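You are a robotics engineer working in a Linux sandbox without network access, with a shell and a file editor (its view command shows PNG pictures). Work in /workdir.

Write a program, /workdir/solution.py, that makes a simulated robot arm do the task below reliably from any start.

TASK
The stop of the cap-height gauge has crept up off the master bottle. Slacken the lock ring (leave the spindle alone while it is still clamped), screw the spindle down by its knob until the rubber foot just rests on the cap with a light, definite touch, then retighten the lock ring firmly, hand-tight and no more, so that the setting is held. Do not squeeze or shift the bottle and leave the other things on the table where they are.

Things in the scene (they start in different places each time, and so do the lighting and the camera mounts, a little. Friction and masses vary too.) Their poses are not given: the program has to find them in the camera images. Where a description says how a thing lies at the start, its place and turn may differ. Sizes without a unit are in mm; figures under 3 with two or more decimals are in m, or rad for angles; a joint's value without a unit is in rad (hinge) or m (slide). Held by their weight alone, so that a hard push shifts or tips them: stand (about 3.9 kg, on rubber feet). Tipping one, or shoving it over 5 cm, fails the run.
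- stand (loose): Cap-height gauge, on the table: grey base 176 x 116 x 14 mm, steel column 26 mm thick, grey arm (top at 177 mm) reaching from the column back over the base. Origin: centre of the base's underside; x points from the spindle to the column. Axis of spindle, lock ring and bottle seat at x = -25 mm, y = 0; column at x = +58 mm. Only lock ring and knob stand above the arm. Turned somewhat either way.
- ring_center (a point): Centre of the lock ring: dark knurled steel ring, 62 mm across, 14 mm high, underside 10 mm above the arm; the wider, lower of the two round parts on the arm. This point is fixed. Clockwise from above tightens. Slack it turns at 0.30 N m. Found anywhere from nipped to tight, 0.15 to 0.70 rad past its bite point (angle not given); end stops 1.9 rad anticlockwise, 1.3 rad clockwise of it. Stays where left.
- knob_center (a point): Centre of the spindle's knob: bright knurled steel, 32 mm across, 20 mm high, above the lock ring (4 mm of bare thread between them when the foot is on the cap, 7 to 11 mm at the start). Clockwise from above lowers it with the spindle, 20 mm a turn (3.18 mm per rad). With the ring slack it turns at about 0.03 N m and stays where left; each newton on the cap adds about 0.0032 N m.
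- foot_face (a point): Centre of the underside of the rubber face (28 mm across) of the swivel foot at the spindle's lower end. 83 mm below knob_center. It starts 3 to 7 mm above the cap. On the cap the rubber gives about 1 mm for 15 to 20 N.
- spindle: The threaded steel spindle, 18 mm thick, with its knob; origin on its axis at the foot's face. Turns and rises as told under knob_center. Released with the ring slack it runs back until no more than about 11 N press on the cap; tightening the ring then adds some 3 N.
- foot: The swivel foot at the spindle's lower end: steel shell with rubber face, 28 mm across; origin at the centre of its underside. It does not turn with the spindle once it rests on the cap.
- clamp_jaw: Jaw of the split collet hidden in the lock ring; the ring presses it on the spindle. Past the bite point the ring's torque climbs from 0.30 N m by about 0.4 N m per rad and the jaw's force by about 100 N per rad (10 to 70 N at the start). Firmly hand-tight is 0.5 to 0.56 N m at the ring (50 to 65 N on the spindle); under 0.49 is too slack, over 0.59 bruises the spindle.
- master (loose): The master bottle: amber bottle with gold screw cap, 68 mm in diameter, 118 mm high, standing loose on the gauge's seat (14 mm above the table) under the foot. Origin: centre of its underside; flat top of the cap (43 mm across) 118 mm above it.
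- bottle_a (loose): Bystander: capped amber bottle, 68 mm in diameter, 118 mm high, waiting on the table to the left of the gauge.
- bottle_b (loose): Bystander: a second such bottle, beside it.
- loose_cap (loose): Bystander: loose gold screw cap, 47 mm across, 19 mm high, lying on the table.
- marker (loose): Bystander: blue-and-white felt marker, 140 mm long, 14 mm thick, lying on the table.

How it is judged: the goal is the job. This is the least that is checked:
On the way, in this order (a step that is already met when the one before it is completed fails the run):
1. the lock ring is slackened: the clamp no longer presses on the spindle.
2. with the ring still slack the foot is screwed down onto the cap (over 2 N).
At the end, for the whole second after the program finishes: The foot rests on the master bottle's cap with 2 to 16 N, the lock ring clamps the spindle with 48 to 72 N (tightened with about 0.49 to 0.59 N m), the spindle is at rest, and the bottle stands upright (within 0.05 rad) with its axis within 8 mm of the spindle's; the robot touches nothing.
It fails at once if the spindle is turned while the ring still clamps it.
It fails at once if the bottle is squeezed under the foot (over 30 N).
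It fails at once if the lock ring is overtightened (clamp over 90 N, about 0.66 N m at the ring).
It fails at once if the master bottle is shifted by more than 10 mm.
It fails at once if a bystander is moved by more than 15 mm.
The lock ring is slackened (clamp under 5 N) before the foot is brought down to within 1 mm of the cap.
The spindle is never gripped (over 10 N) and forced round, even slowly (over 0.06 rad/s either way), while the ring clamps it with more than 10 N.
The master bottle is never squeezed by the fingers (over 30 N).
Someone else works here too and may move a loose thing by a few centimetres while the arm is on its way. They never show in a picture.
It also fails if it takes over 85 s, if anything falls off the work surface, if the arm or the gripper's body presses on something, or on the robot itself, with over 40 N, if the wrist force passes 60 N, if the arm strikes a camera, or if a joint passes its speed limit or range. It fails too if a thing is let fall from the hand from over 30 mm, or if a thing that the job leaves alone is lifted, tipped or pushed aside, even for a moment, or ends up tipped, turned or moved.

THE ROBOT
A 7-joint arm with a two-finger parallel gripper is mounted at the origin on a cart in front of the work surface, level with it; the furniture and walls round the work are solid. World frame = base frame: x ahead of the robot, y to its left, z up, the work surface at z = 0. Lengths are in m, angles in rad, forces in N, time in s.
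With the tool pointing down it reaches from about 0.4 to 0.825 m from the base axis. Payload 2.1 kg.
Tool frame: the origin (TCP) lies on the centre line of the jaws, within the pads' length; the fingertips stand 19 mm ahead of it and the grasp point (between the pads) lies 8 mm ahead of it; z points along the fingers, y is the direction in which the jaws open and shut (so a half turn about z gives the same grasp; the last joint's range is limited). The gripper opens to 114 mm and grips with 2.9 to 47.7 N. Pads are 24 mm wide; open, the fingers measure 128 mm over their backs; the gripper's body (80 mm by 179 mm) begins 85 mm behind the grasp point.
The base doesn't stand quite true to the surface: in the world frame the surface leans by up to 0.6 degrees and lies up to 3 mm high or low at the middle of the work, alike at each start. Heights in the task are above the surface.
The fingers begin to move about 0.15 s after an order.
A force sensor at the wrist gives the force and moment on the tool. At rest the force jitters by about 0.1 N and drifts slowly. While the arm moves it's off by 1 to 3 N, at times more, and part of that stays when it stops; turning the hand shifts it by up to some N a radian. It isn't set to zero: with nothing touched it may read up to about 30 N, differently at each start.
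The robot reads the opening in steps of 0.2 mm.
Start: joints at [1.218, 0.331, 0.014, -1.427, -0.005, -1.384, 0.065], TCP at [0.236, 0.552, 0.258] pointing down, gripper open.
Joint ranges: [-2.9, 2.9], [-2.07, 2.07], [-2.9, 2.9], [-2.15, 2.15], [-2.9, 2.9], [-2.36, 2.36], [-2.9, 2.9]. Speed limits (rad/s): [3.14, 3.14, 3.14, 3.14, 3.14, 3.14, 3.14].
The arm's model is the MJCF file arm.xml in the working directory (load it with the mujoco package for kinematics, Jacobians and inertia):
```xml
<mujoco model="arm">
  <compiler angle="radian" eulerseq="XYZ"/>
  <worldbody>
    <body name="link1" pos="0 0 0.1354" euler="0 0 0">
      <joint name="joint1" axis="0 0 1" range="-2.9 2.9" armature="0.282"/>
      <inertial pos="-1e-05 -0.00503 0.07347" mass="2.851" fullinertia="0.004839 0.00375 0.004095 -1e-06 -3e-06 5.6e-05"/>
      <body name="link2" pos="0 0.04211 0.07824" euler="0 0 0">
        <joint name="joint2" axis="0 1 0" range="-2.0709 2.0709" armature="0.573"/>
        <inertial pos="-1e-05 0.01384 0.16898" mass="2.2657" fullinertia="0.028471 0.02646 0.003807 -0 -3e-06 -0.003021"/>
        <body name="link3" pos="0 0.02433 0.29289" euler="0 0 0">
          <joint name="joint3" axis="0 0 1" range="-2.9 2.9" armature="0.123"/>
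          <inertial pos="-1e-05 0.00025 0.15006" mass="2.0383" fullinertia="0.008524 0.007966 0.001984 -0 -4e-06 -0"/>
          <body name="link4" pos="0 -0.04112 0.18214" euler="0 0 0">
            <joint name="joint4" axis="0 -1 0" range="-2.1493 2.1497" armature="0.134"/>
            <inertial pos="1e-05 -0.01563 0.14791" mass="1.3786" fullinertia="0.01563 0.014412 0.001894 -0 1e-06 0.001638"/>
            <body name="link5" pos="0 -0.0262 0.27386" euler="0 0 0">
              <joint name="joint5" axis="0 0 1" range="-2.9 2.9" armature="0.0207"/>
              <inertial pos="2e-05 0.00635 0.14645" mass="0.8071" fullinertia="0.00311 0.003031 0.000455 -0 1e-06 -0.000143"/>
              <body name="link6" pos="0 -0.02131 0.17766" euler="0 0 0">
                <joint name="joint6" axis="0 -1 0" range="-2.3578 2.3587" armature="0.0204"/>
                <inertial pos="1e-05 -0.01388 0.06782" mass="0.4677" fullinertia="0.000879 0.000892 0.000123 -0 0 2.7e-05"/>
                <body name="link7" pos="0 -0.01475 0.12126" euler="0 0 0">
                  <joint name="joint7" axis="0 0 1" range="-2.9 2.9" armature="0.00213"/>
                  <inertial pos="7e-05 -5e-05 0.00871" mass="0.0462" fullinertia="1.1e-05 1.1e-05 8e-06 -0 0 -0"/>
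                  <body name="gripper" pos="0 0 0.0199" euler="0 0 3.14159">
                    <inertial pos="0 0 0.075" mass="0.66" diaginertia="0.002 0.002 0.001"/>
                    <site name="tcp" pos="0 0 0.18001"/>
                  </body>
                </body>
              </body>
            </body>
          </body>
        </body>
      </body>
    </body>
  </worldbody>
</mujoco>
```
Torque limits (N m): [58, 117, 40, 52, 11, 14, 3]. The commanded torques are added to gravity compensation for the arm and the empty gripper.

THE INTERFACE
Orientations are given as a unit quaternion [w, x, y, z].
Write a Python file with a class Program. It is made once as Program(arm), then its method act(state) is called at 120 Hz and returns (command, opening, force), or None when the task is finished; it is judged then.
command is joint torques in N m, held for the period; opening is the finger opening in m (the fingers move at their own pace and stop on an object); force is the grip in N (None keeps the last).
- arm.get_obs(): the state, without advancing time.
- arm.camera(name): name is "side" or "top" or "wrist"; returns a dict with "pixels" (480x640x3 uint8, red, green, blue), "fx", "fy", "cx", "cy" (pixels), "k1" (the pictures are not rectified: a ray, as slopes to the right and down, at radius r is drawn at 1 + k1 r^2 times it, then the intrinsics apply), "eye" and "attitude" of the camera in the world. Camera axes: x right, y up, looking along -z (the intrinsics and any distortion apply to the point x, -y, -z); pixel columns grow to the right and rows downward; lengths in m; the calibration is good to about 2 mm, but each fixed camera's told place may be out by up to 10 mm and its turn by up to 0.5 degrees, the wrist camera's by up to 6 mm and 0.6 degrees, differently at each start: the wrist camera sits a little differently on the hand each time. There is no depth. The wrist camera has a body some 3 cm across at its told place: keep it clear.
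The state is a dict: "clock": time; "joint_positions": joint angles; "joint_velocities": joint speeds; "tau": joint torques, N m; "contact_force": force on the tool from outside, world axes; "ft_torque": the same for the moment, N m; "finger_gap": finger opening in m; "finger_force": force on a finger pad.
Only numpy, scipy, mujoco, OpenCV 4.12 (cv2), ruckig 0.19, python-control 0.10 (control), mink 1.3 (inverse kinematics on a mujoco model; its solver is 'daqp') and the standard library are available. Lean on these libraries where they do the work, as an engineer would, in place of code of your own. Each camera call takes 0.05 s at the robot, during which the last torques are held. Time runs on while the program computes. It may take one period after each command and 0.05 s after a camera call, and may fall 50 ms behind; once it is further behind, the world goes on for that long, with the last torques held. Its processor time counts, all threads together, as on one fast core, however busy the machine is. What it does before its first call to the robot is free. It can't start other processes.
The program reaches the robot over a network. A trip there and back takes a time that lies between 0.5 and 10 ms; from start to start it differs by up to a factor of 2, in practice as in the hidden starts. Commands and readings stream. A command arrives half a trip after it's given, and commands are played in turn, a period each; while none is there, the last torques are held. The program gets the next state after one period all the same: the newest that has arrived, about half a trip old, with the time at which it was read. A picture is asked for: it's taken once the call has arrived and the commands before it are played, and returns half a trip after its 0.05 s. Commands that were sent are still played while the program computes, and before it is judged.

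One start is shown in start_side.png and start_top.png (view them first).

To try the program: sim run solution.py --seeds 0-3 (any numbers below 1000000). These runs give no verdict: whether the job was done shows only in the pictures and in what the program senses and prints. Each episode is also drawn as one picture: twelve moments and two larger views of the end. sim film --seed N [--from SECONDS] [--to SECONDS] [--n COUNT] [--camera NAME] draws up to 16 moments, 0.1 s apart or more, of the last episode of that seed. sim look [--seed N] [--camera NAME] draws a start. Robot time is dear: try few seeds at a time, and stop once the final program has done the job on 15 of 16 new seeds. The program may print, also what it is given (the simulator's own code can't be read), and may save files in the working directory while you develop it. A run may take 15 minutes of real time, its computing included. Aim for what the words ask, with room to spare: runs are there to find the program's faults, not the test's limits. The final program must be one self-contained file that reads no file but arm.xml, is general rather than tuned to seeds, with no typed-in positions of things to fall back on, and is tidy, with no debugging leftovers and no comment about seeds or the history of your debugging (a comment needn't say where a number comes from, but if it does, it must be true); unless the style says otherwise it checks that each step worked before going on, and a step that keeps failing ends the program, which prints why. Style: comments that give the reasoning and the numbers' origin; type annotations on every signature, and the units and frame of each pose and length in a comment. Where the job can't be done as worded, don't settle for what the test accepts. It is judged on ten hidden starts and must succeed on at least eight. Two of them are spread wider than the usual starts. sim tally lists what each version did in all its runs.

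View /workdir/start_side.png

View /workdir/start_top.png

```bash
cd /workdir; ls -la; cat arm.xml; sim --help; sim run --help; sim look --help; sim film --help; nproc; python -V
```

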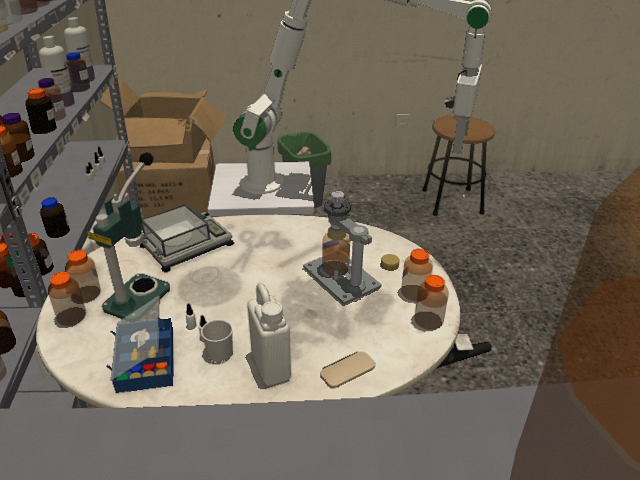

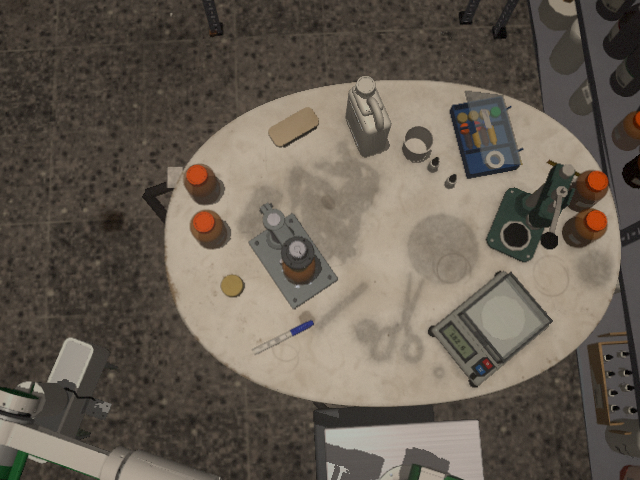

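```text
total 956
drwxr-xr-x  3 agent agent   4096 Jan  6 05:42 .
drwxr-xr-x 23 root  root    4096 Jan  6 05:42 ..
-rw-r--r--  1 agent agent   2408 Jan  1  1970 arm.xml
drwxr-xr-x  2 agent agent   4096 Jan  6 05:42 pics
-rw-r--r--  1 agent agent 476401 Jan  1  1970 start_side.png
-rw-r--r--  1 agent agent 480442 Jan  1  1970 start_top.png
<mujoco model="arm">
  <compiler angle="radian" eulerseq="XYZ"/>
  <worldbody>
    <body name="link1" pos="0 0 0.1354" euler="0 0 0">
      <joint name="joint1" axis="0 0 1" range="-2.9 2.9" armature="0.282"/>
      <inertial pos="-1e-05 -0.00503 0.07347" mass="2.851" fullinertia="0.004839 0.00375 0.004095 -1e-06 -3e-06 5.6e-05"/>
      <body name="link2" pos="0 0.04211 0.07824" euler="0 0 0">
        <joint name="joint2" axis="0 1 0" range="-2.0709 2.0709" armature="0.573"/>
        <inertial pos="-1e-05 0.01384 0.16898" mass="2.2657" fullinertia="0.028471 0.02646 0.003807 -0 -3e-06 -0.003021"/>
        <body name="link3" pos="0 0.02433 0.29289" euler="0 0 0">
          <joint name="joint3" axis="0 0 1" range="-2.9 2.9" armature="0.123"/>
          <inertial pos="-1e-05 0.00025 0.15006" mass="2.0383" fullinertia="0.008524 0.007966 0.001984 -0 -4e-06 -0"/>
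          <body name="link4" pos="0 -0.04112 0.18214" euler="0 0 0">
            <joint name="joint4" axis="0 -1 0" range="-2.1493 2.1497" armature="0.134"/>
            <inertial pos="1e-05 -0.01563 0.14791" mass="1.3786" fullinertia="0.01563 0.014412 0.001894 -0 1e-06 0.001638"/>
            <body name="link5" pos="0 -0.0262 0.27386" euler="0 0 0">
              <joint name="joint5" axis="0 0 1" range="-2.9 2.9" armature="0.0207"/>
              <inertial pos="2e-05 0.00635 0.14645" mass="0.8071" fullinertia="0.00311 0.003031 0.000455 -0 1e-06 -0.000143"/>
              <body name="link6" pos="0 -0.02131 0.17766" euler="0 0 0">
                <joint name="joint6" axis="0 -1 0" range="-2.3578 2.3587" armature="0.0204"/>
                <inertial pos="1e-05 -0.01388 0.06782" mass="0.4677" fullinertia="0.000879 0.000892 0.000123 -0 0 2.7e-05"/>
                <body name="link7" pos="0 -0.01475 0.12126" euler="0 0 0">
                  <joint name="joint7" axis="0 0 1" range="-2.9 2.9" armature="0.00213"/>
                  <inertial pos="7e-05 -5e-05 0.00871" mass="0.0462" fullinertia="1.1e-05 1.1e-05 8e-06 -0 0 -0"/>
                  <body name="gripper" pos="0 0 0.0199" euler="0 0 3.14159">
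                    <inertial pos="0 0 0.075" mass="0.66" diaginertia="0.002 0.002 0.001"/>
                    <site name="tcp" pos="0 0 0.18001"/>
                  </body>
                </body>
              </body>
            </body>
          </body>
        </body>
      </body>
    </body>
  </worldbody>
</mujoco>usage: sim [-h] {run,look,film,tally} ...

positional arguments:
  {run,look,film,tally}

options:
  -h, --help            show this help message and exit
usage: sim run [-h] [--seeds SEEDS] [--film] program

positional arguments:
  program

options:
  -h, --help     show this help message and exit
  --seeds SEEDS
  --film
usage: sim look [-h] [--seed SEED] [--camera CAMERA]

options:
  -h, --help       show this help message and exit
  --seed SEED
  --camera CAMERA
usage: sim film [-h] [--seed SEED] [--from START] [--to STOP] [--n N]
                [--camera CAMERA]

options:
  -h, --help       show this help message and exit
  --seed SEED
  --from START
  --to STOP
  --n N
  --camera CAMERA
4
Python 3.13.15
```

```bash
cd /workdir; for s in 1 2 3 4; do sim look --seed $s --camera top; done; sim look --seed 1 --camera wrist; sim look --seed 2 --camera side; ls -la pics; sim tally; pip list 2>/dev/null
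```

```text
picture: /workdir/pics/look_1.png
picture: /workdir/pics/look_2.png
picture: /workdir/pics/look_3.png
picture: /workdir/pics/look_4.png
picture: /workdir/pics/look_5.png
picture: /workdir/pics/look_6.png
total 2788
drwxr-xr-x 2 agent agent   4096 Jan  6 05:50 .
drwxr-xr-x 3 agent agent   4096 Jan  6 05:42 ..
-rw-r--r-- 1 agent agent 486334 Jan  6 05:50 look_1.png
-rw-r--r-- 1 agent agent 490355 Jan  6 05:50 look_2.png
-rw-r--r-- 1 agent agent 488104 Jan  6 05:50 look_3.png
-rw-r--r-- 1 agent agent 486925 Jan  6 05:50 look_4.png
-rw-r--r-- 1 agent agent 405531 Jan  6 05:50 look_5.png
-rw-r--r-- 1 agent agent 477905 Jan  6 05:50 look_6.png
no runs yet
```

```bash
cd /workdir; python -c "
import cv2,numpy as np
I=[cv2.imread(f'pics/look_{i}.png') for i in range(1,7)]
print([i.shape for i in I])
cv2.imwrite('pics/m.png',np.vstack([np.hstack(I[0:2]),np.hstack(I[2:4]),np.hstack(I[4:6])]))"
```

View /workdir/pics/m.png

```text
[(480, 640, 3), (480, 640, 3), (480, 640, 3), (480, 640, 3), (480, 640, 3), (480, 640, 3)]
```

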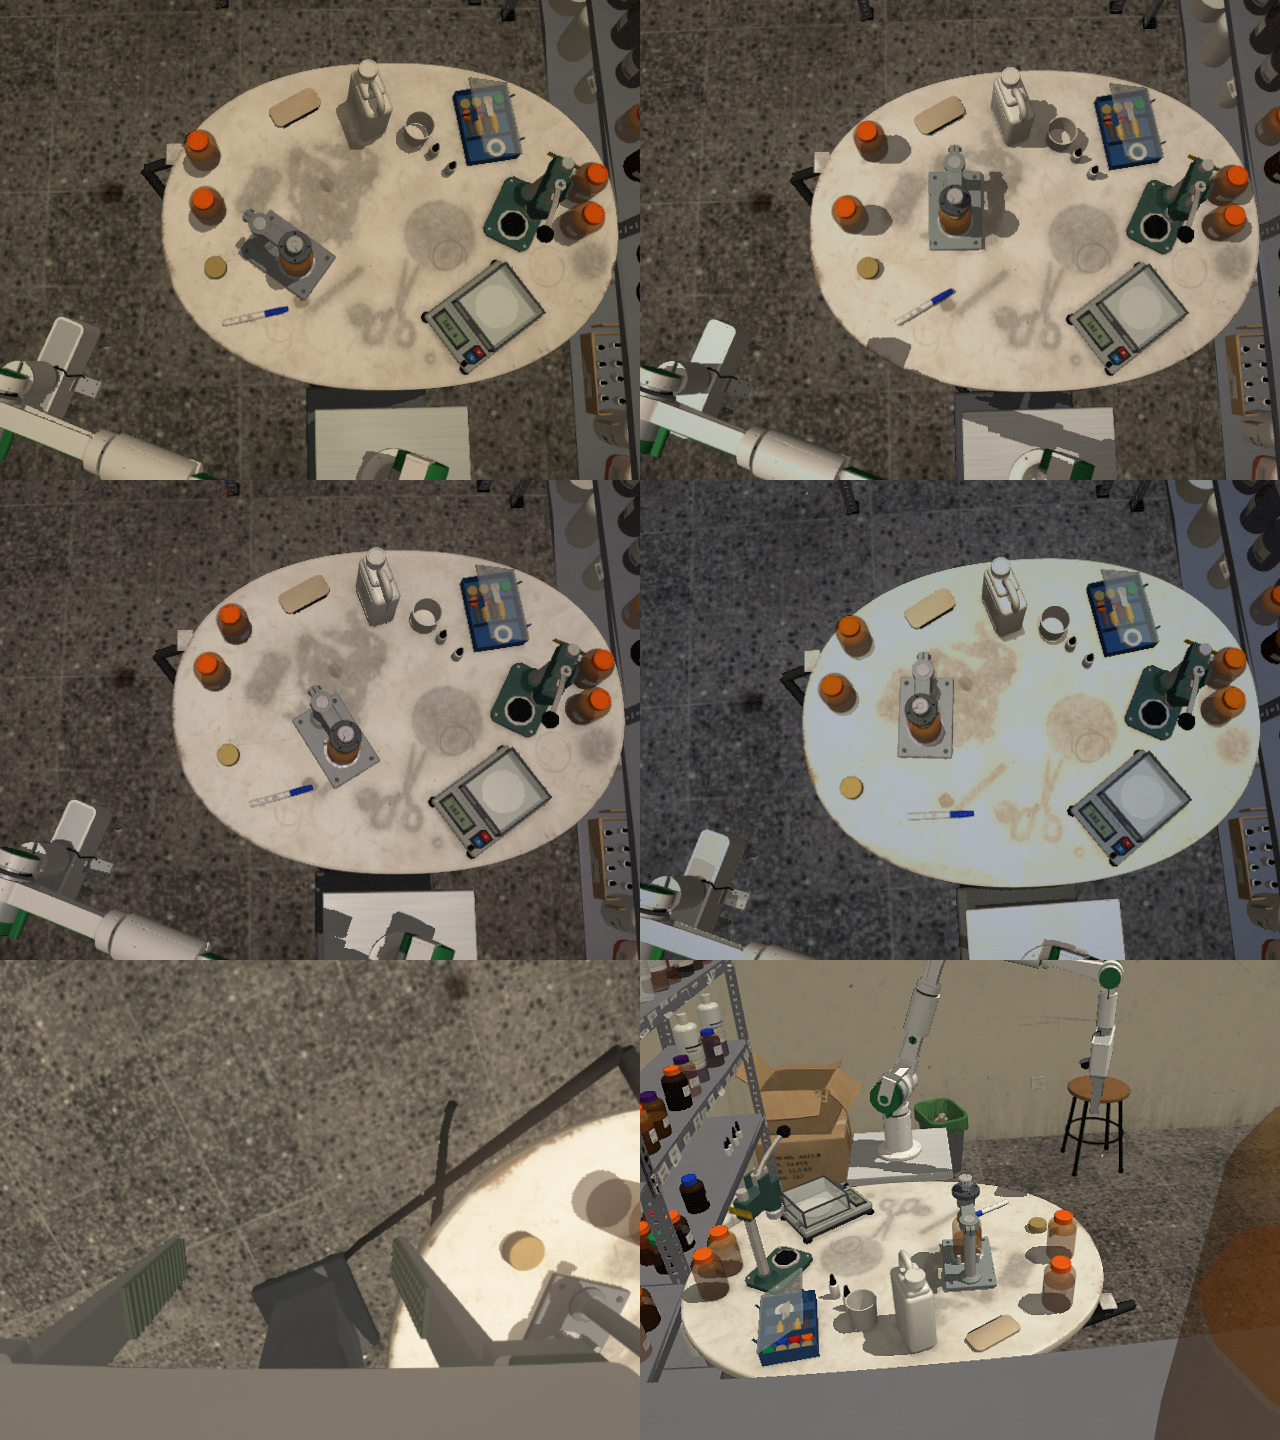

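```bash
mkdir -p /workdir/dev && cd /workdir && cat > dev/explore.py <<'E'
import numpy as np, mujoco, pickle, time
from scipy.spatial.transform import Rotation as Ro
DT=1/120
def down(y): 
    c,s=np.cos(y),np.sin(y); return np.array([[c,s,0],[s,-c,0],[0,0,-1.]])
class Program:
    def __init__(s,arm):
        s.m=mujoco.MjModel.from_xml_path('arm.xml'); s.d=mujoco.MjData(s.m); s.arm=arm
        s.log=[]; s.pics=[]; s.g=s.run(); s.I=np.zeros(7); s.op=0.114; s.vd=np.zeros(7); s.ad=np.zeros(7)
    def fk(s,q):
        s.d.qpos[:]=q; mujoco.mj_forward(s.m,s.d); J=np.zeros((6,7)); mujoco.mj_jacSite(s.m,s.d,J[:3],J[3:],0)
        return s.d.site_xpos[0].copy(), s.d.site_xmat[0].reshape(3,3).copy(), J
    def ik(s,p,R):
        q=s.qd.copy()
        for i in range(30):
            a,b,J=s.fk(q); e=np.r_[p-a,Ro.from_matrix(R@b.T).as_rotvec()]
            if np.abs(e).max()<1e-6: break
            J[:,2]=0; dq=np.linalg.pinv(J)@e; q+=dq*min(1,.4/np.abs(dq).max())
        return q
    def go(s,q1,T):
        q0=s.qd.copy(); n=int(T/DT)
        for i in range(1,n+1):
            u=i/n; s.qd=q0+(q1-q0)*(10*u**3-15*u**4+6*u**5); s.vd=(q1-q0)*30*u*u*(1-u)**2/T; s.ad=(q1-q0)*60*u*(1-u)*(1-2*u)/T/T
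            yield
    def wait(s,T):
        for i in range(int(T/DT)): yield
    def pic(s,n):
        c=s.arm.camera(n); c['name']=n; c['q']=np.array(s.s['joint_positions']); c['t']=s.s['clock']; c['p'],c['R'],_=s.fk(c['q']); s.pics.append(c); return c
    def run(s):
        s.qd=np.array(s.s['joint_positions']); print(s.s); print(s.fk(s.qd)[:2])
        for n in ('side','wrist','top'):
            c=s.pic(n); print({k:v for k,v in c.items() if k!='pixels'}); yield
        R=Ro.from_quat(c['attitude'],scalar_first=True).as_matrix()
        r=R@[(294-c['cx'])/c['fx'],-(243-c['cy'])/c['fy'],-1]; P=c['eye']+r*(0.23-c['eye'][2])/r[2]; print(P)
        p,R0,_=s.fk(s.qd); y0=np.arctan2(R0[1,0],R0[0,0])-np.arctan2(p[1],p[0])+np.arctan2(P[1],P[0]); print(y0)
        yield from s.go(s.ik(np.r_[p[:2],.33],R0),.8)
        for z,dy,T in [(.33,0,2),(.28,0,1),(.28,1.5,1.5),(.28,-1.5,2.5)]:
            yield from s.go(s.ik(np.r_[P[:2],z],down(y0+dy)),T); yield from s.wait(1); s.pic('wrist'); print(s.qd); yield
        s.op=0.04
        yield from s.wait(1.5); s.pic('wrist')
        for v,T in [(.2,3),(-.5,2)]:
            s.vd=np.zeros(7); s.vd[6]=v
            for i in range(int(T/DT)):
                s.qd=s.qd+s.vd*DT; yield
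        s.vd=np.zeros(7)
        yield from s.wait(.5)
        pickle.dump((s.log,s.pics),open('dev/ex.pkl','wb'))
    def act(s,st):
        s.s=st
        try: next(s.g)
        except StopIteration: return None
        q=np.array(st['joint_positions']); v=np.array(st['joint_velocities']); p,R,J=s.fk(q)
        M=np.zeros((7,7))
        for i in range(7): mujoco.mj_mulM(s.m,s.d,M[i],np.eye(7)[i])
        e=s.qd-q; w=22.
        P=M@(w*w*e); s.I+=P*DT*3
        tau=P+M@(s.ad+1.5*w*(s.vd-v))+s.I
        s.log.append(dict(st,qd=s.qd.copy(),vd=s.vd.copy(),cmd=tau,I=s.I.copy(),p=p,pd=s.fk(s.qd)[0],ff=M@s.ad,M=M))
        return tau,s.op,10.
E
time sim run dev/explore.py --seeds 1
```

```text
seed 1: stopped at 4.08 s: the force at the wrist passed 60 N (4.08 s)
  peaks (forces smoothed over 0.04 s; joint_speed as a share of its limit): {'wrist_N': 116.73, 'joint_speed': 0.87}
  printed:
    {'clock': 0.0, 'joint_positions': array([ 1.21977525e+00,  3.34596052e-01,  1.74024091e-02, -1.43124864e+00,
            2.34014787e-04, -1.38022963e+00,  6.58313276e-02]), 'joint_velocities': array([-0.00198777, -0.00010484,  0.00248236,  0.00191216,  0.00139054,
            0.00181844,  0.00101274]), 'tau': array([ 6.13358826e-02, -1.92839724e+01, -9.20031243e-01,  1.00335577e+01,
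           -4.01219531e-01, -2.12713207e-02,  1.01606748e-02]), 'contact_force': array([  1.82985055, -11.83560303,  -5.34665724]), 'ft_torque': array([-0.12796394,  0.0414239 , -0.1472604 ]), 'finger_force': 0.0, 'finger_gap': 0.113511}
    (array([0.23161111, 0.55322392, 0.25307742]), array([[ 0.38981061,  0.9208679 , -0.00707079],
           [ 0.92088245, -0.38983394, -0.00223684],
           [-0.00481627, -0.00563942, -0.9999725 ]]))
    {'fx': 567.137850938009, 'fy': 567.137850938009, 'cx': 328.5939567478299, 'cy': 230.6444526280987, 'k1': -0.12141574791210563, 'eye': array([1.60601528, 0.0760986 , 0.88080806]), 'attitude': array([0.6452361 , 0.34230459, 0.32427354, 0.60111947]), 'name': 'side', 'q': array([ 1.21977525e+00,  3.34596052e-01,  1.74024091e-02, -1.43124864e+00,
            2.34014787e-04, -1.38022963e+00,  6.58313276e-02]), 't': 0.0, 'p': array([0.23161111, 0.55322392, 0.25307742]), 'R': array([[ 0.38981061,  0.9208679 , -0.00707079],
           [ 0.92088245, -0.38983394, -0.00223684],
           [-0.00481627, -0.00563942, -0.9999725 ]])}
    {'fx': 344.7681849107753, 'fy': 344.7681849107753, 'cx': 319.9394823175537, 'cy': 243.59245139627538, 'k1': -0.04629145194715628, 'eye': array([0.27283198, 0.61336107, 0.41192763]), 'attitude': array([ 0.97224298, -0.12150187,  0.02744248, -0.19806008]), 'name': 'wrist', 'q': array([ 1.21866792e+00,  3.34813653e-01,  1.72620345e-02, -1.43146886e+00,
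            1.91313788e-04, -1.38029042e+00,  6.59558596e-02]), 't': 0.0667, 'p': array([0.2322713 , 0.55282931, 0.25285569]), 'R': array([[ 0.3910572 ,  0.92033854, -0.00715835],
           [ 0.92035106, -0.39108373, -0.00272735],
           [-0.0053096 , -0.00552165, -0.99997066]])}
    {'fx': 676.3093937191351, 'fy': 676.3093937191351, 'cx': 312.65032705897715, 'cy': 239.14408703296695, 'k1': -0.062221697762160605, 'eye': array([0.24984877, 0.16995333, 1.42855672]), 'attitude': array([-0.69770062, -0.06139071,  0.06077566,  0.71116197]), 'name': 'top', 'q': array([ 1.21769664e+00,  3.34903528e-01,  1.72582359e-02, -1.43155192e+00,
           -3.11757107e-05, -1.38032380e+00,  6.59531479e-02]), 't': 0.1333, 'p': array([0.23286302, 0.55254187, 0.25277284]), 'R': array([[ 0.39191211,  0.91997586, -0.0070232 ],
           [ 0.91998622, -0.39193933, -0.00298723],
           [-0.00550085, -0.00529052, -0.99997088]])}
    [0.45288835 0.20265535 0.23      ]
    0.41680563344774046
    [ 0.47936949  0.09160163  0.01740241 -1.55769382 -0.0015967  -1.4923111
      0.08002117]
seed 1 drawn, picture: /workdir/pics/film_1_1.png
1 run

real	0m14.800s
user	0m0.033s
sys	0m0.011s
```

View /workdir/pics/film_1_1.png

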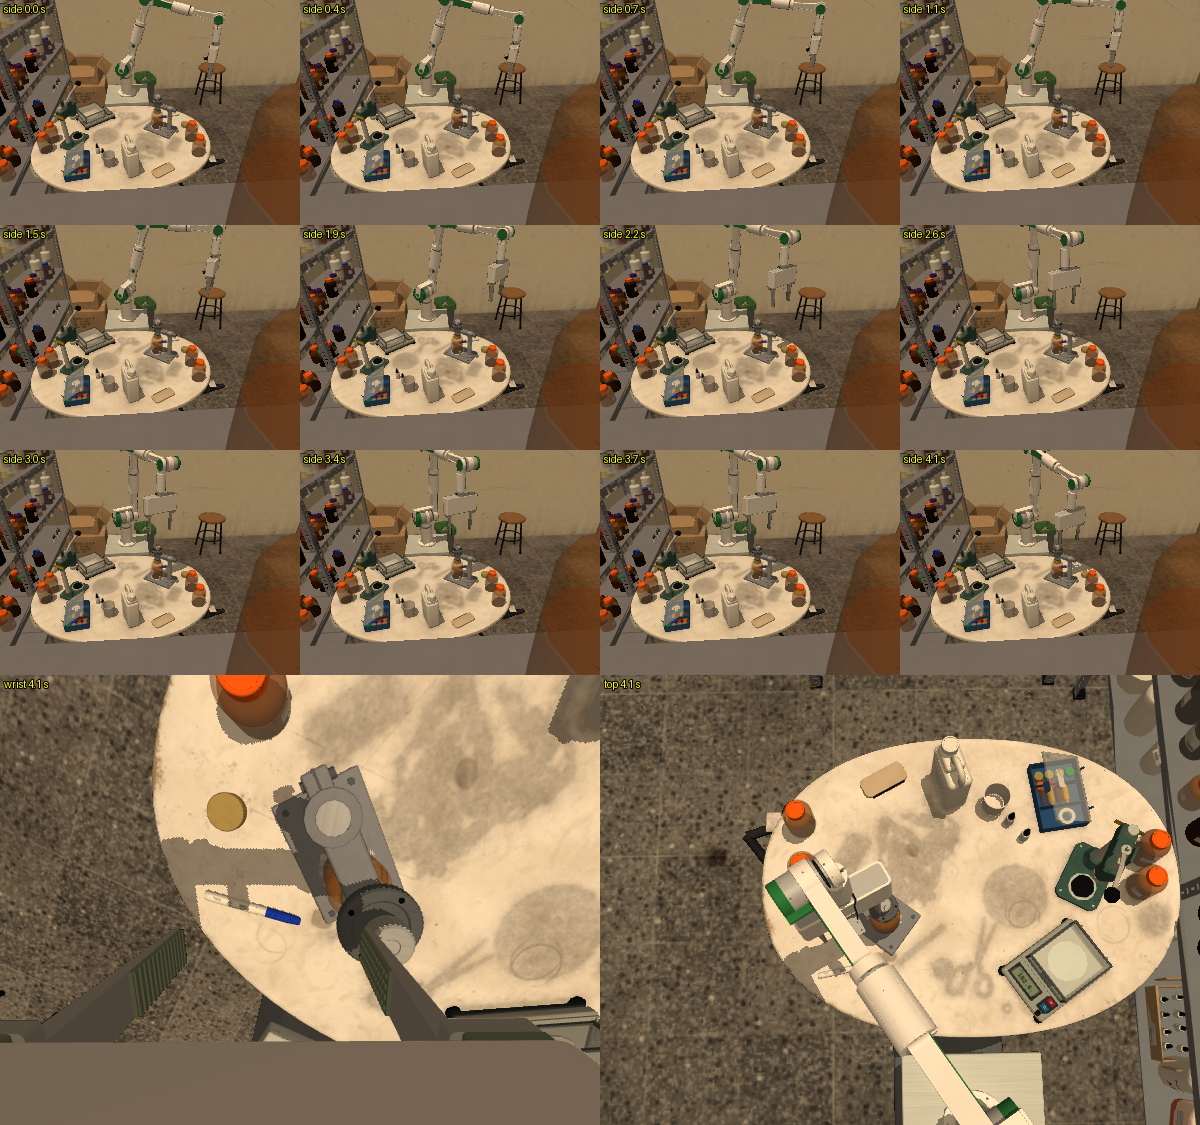

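```bash
cd /workdir && python - <<'E'
s=open('dev/explore.py').read()
s=s.replace("s.log=[];","s.f=open('dev/log.pkl','wb'); s.log=[];")
s=s.replace("P=M@(w*w*e); s.I+=P*DT*3","P=np.array([300,400,100,150,12,14,1.6])*e; s.I+=P*DT*3")
s=s.replace("tau=P+M@(s.ad+1.5*w*(s.vd-v))+s.I","tau=P+M@s.ad+np.array([18,28,6,8,.7,.9,.08])*(s.vd-v)+s.I")
s=s.replace("        return tau,s.op","        pickle.dump(s.log[-1],s.f); s.f.flush()\n        if np.abs(e[:4]).max()>.08: return None\n        return tau,s.op")
s=s.replace("print(s.s); print(s.fk(s.qd)[:2])","").replace("print({k:v for k,v in c.items() if k!='pixels'}); ","")
open('dev/explore.py','w').write(s)
E
cat > dev/util.py <<'E'
import pickle,numpy as np,cv2
def load(f):
    L=[];f=open(f,'rb')
    while 1:
        try:L.append(pickle.load(f))
        except Exception:break
    return L
def cols(L): return {k:np.array([l[k] for l in L]) for k in L[0]}
def plot(t,rows,out='pics/plot.png',W=1400,H=170):
    C=[(0,0,220),(0,150,0),(220,0,0),(0,150,200),(200,0,200),(150,150,0),(0,0,0)];ims=[]
    for n,y in rows:
        y=np.array(y,float).reshape(len(t),-1);im=np.full((H,W,3),255,np.uint8);lo,hi=y.min(),y.max()+1e-9
        X=lambda t_:70+(t_-t[0])/(t[-1]-t[0])*(W-80)
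        for v in np.linspace(lo,hi,5):
            Y=int(H-12-(v-lo)/(hi-lo)*(H-24));cv2.line(im,(70,Y),(W,Y),(225,)*3);cv2.putText(im,'%.4g'%v,(0,Y+4),0,.4,(0,0,0))
        for v in range(int(t[0])+1,int(t[-1])+1,max(1,int((t[-1]-t[0])/25))):
            cv2.line(im,(int(X(v)),0),(int(X(v)),H),(225,)*3);cv2.putText(im,str(v),(int(X(v)),H-2),0,.35,(0,0,0))
        for j in range(y.shape[1]): cv2.polylines(im,[np.c_[X(t),H-12-(y[:,j]-lo)/(hi-lo)*(H-24)].astype(np.int32)],False,C[j%7],1)
        cv2.putText(im,n,(80,14),0,.5,(0,0,0));ims.append(im)
    cv2.imwrite(out,np.vstack(ims))
E
python -c "import matplotlib"; sim run dev/explore.py --seeds 1; python - <<'E'
import sys;sys.path.insert(0,'dev')
from util import *
D=cols(load('dev/log.pkl'));t=D['clock'];e=D['qd']-D['joint_positions']
print(np.round(D['M'][-1],3)); print(np.unique(np.round(np.diff(t),3),return_counts=True))
plot(t,[('e1-4',e[:,:4]),('e5-7',e[:,4:]),('v',D['joint_velocities']),('cmd1-4',(D['cmd']-D['ff'])[:,:4]),('cmd5-7',(D['cmd']-D['ff'])[:,4:]),('perr',D['pd']-D['p']),('F',D['contact_force']),('T',D['ft_torque']),('gap',D['finger_gap'])])
E
```

View /workdir/pics/plot.png

```text
seed 1: ran (20.8 s, 0.16 s of it while the program computed)
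  peaks (forces smoothed over 0.04 s; joint_speed as a share of its limit): {'wrist_N': 1.66, 'joint_speed': 0.79}
  printed:
    [0.45288835 0.20265535 0.23      ]
    0.41680563344774046
    [ 0.47936949  0.09160163  0.01740241 -1.55769382 -0.0015967  -1.4923111
      0.08002117]
    [ 0.47942271  0.10561544  0.01740241 -1.65397034 -0.00186763 -1.38202306
      0.08027566]
    [ 0.47942271  0.10561544  0.01740241 -1.65397034 -0.00186763 -1.38202306
     -1.41972434]
    [ 0.47942271  0.10561544  0.01740241 -1.65397034 -0.00186763 -1.38202306
      1.58027566]
seed 1 drawn, picture: /workdir/pics/film_2_1.png
1 run
[[ 8.490e-01 -8.800e-02  4.930e-01  9.000e-03  8.700e-02  7.000e-03
  -1.000e-03]
 [-8.800e-02  2.076e+00  8.600e-02 -3.710e-01  1.600e-02  3.300e-02
   0.000e+00]
 [ 4.930e-01  8.600e-02  5.910e-01  2.600e-02  8.300e-02  1.900e-02
  -1.000e-03]
 [ 9.000e-03 -3.710e-01  2.600e-02  6.310e-01 -1.800e-02  5.200e-02
  -0.000e+00]
 [ 8.700e-02  1.600e-02  8.300e-02 -1.800e-02  5.800e-02 -1.000e-03
   0.000e+00]
 [ 7.000e-03  3.300e-02  1.900e-02  5.200e-02 -1.000e-03  5.700e-02
   0.000e+00]
 [-1.000e-03  0.000e+00 -1.000e-03 -0.000e+00  0.000e+00  0.000e+00
   3.000e-03]]
(array([0.008, 0.067, 0.075]), array([2254,    6,    2]))
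```

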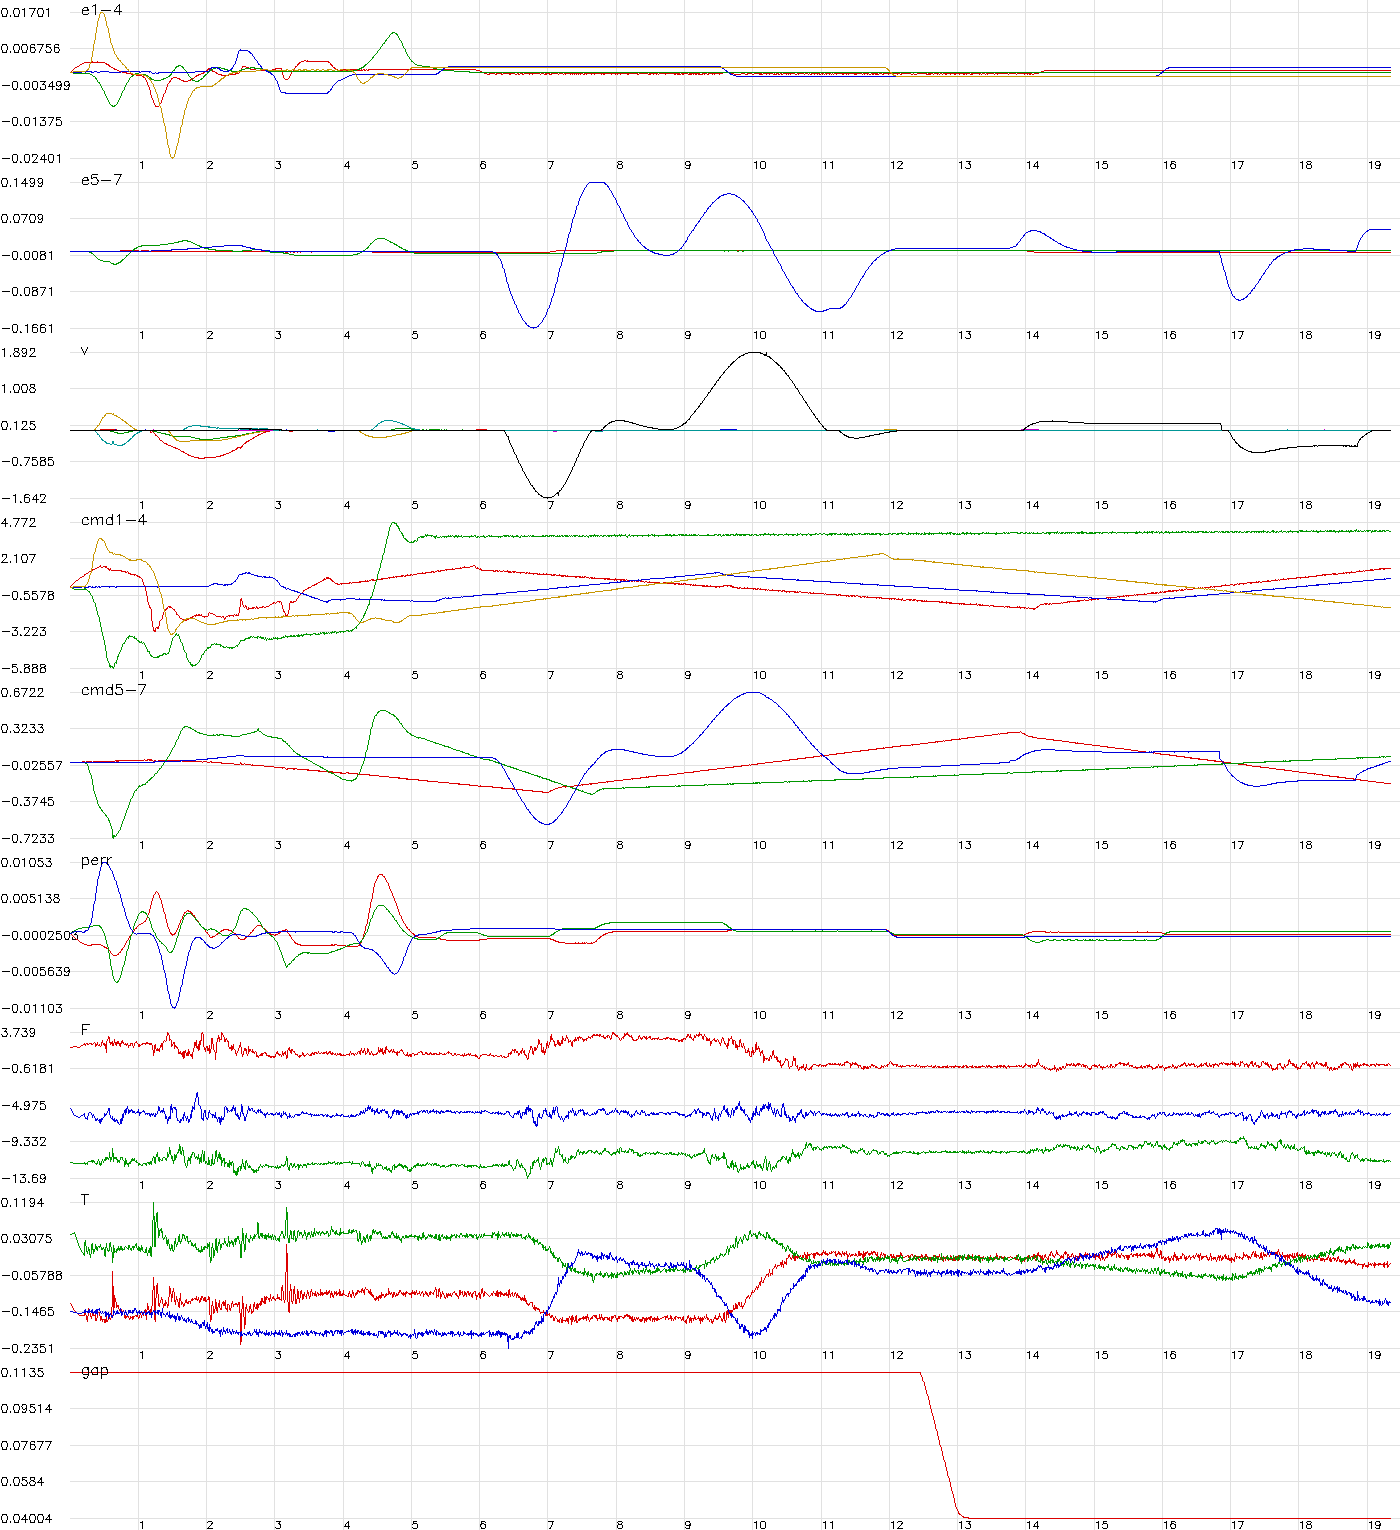

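```bash
cd /workdir && python - <<'E'
import sys;sys.path.insert(0,'dev')
from util import *
import matplotlib; matplotlib.use('Agg'); import matplotlib.pyplot as P
from scipy.spatial.transform import Rotation as Ro
D=cols(load('dev/log.pkl'));t=D['clock'];q=D['joint_positions'];v=D['joint_velocities'];k=t>5.5
f,a=P.subplots(4,3,figsize=(18,14));a=a.ravel()
for i in range(3):
    a[i].scatter(q[k,6],D['ft_torque'][k,i],c=t[k],s=3,cmap='jet');a[3+i].scatter(q[k,6],D['contact_force'][k,i],c=t[k],s=3,cmap='jet')
a[6].plot(t,D['tau'][:,6],t,D['cmd'][:,6]);a[7].scatter(v[k,6],D['cmd'][k,6],c=t[k],s=3,cmap='jet')
a[8].plot(t,D['tau'][:,0],t,D['cmd'][:,0]);k=t<5
a[9].plot(t[k],v[k,:4]);k=(t>12)&(t<13.5);a[10].plot(t[k],q[k]-q[k].mean(0));a[11].plot(t[k],D['ft_torque'][k,2])
print(q[k].std(0),v[k].std(0),D['ft_torque'][k].std(0),D['tau'][k].std(0))
P.tight_layout();P.savefig('pics/plot.png',dpi=85)
_,pics=pickle.load(open('dev/ex.pkl','rb'))
W=[c for c in pics if c['name']=='wrist']
for c in W: print(c['R'].T@(c['eye']-c['p']), (Ro.from_matrix(c['R']).inv()*Ro.from_quat(c['attitude'],scalar_first=True)).as_euler('xyz',degrees=True))
I=[c['pixels'][...,::-1] for c in W[1:]]
I.append(cv2.resize(I[1][200:360,213:426],(640,480),interpolation=cv2.INTER_CUBIC))
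cv2.imwrite('pics/m.png',np.vstack([np.hstack(I[0:2]),np.hstack(I[2:4]),np.hstack(I[4:6])]))
E
```

View /workdir/pics/plot.png

View /workdir/pics/m.png

```text
[6.11898868e-06 6.21092556e-06 5.79036137e-06 2.05939716e-04
 6.12008184e-06 2.42408651e-05 9.02811507e-04] [0.001348   0.0012272  0.00111754 0.00412514 0.00118651 0.00101636
 0.00850312] [0.00422702 0.00406705 0.00404205] [0.15515196 0.03584264 0.13193961 0.20769758 0.03404754 0.01472435
 0.01623214]
[ 0.07072741  0.01277823 -0.15952271] [1.65996570e+02 1.63510404e-02 9.00442534e+01]
[ 0.0706982   0.01268939 -0.15942035] [1.65982139e+02 2.58664889e-03 9.00396811e+01]
[ 0.07071407  0.01262037 -0.15942008] [1.65983150e+02 1.57491797e-03 9.00337443e+01]
[ 0.07071079  0.01266814 -0.1594174 ] [1.65982444e+02 2.01823754e-03 9.00477843e+01]
[ 0.07071429  0.01265627 -0.15942042] [1.65982229e+02 2.18123348e-03 9.00351616e+01]
[ 0.07071577  0.01265269 -0.15942272] [1.65983104e+02 7.23075540e-04 9.00370118e+01]
```

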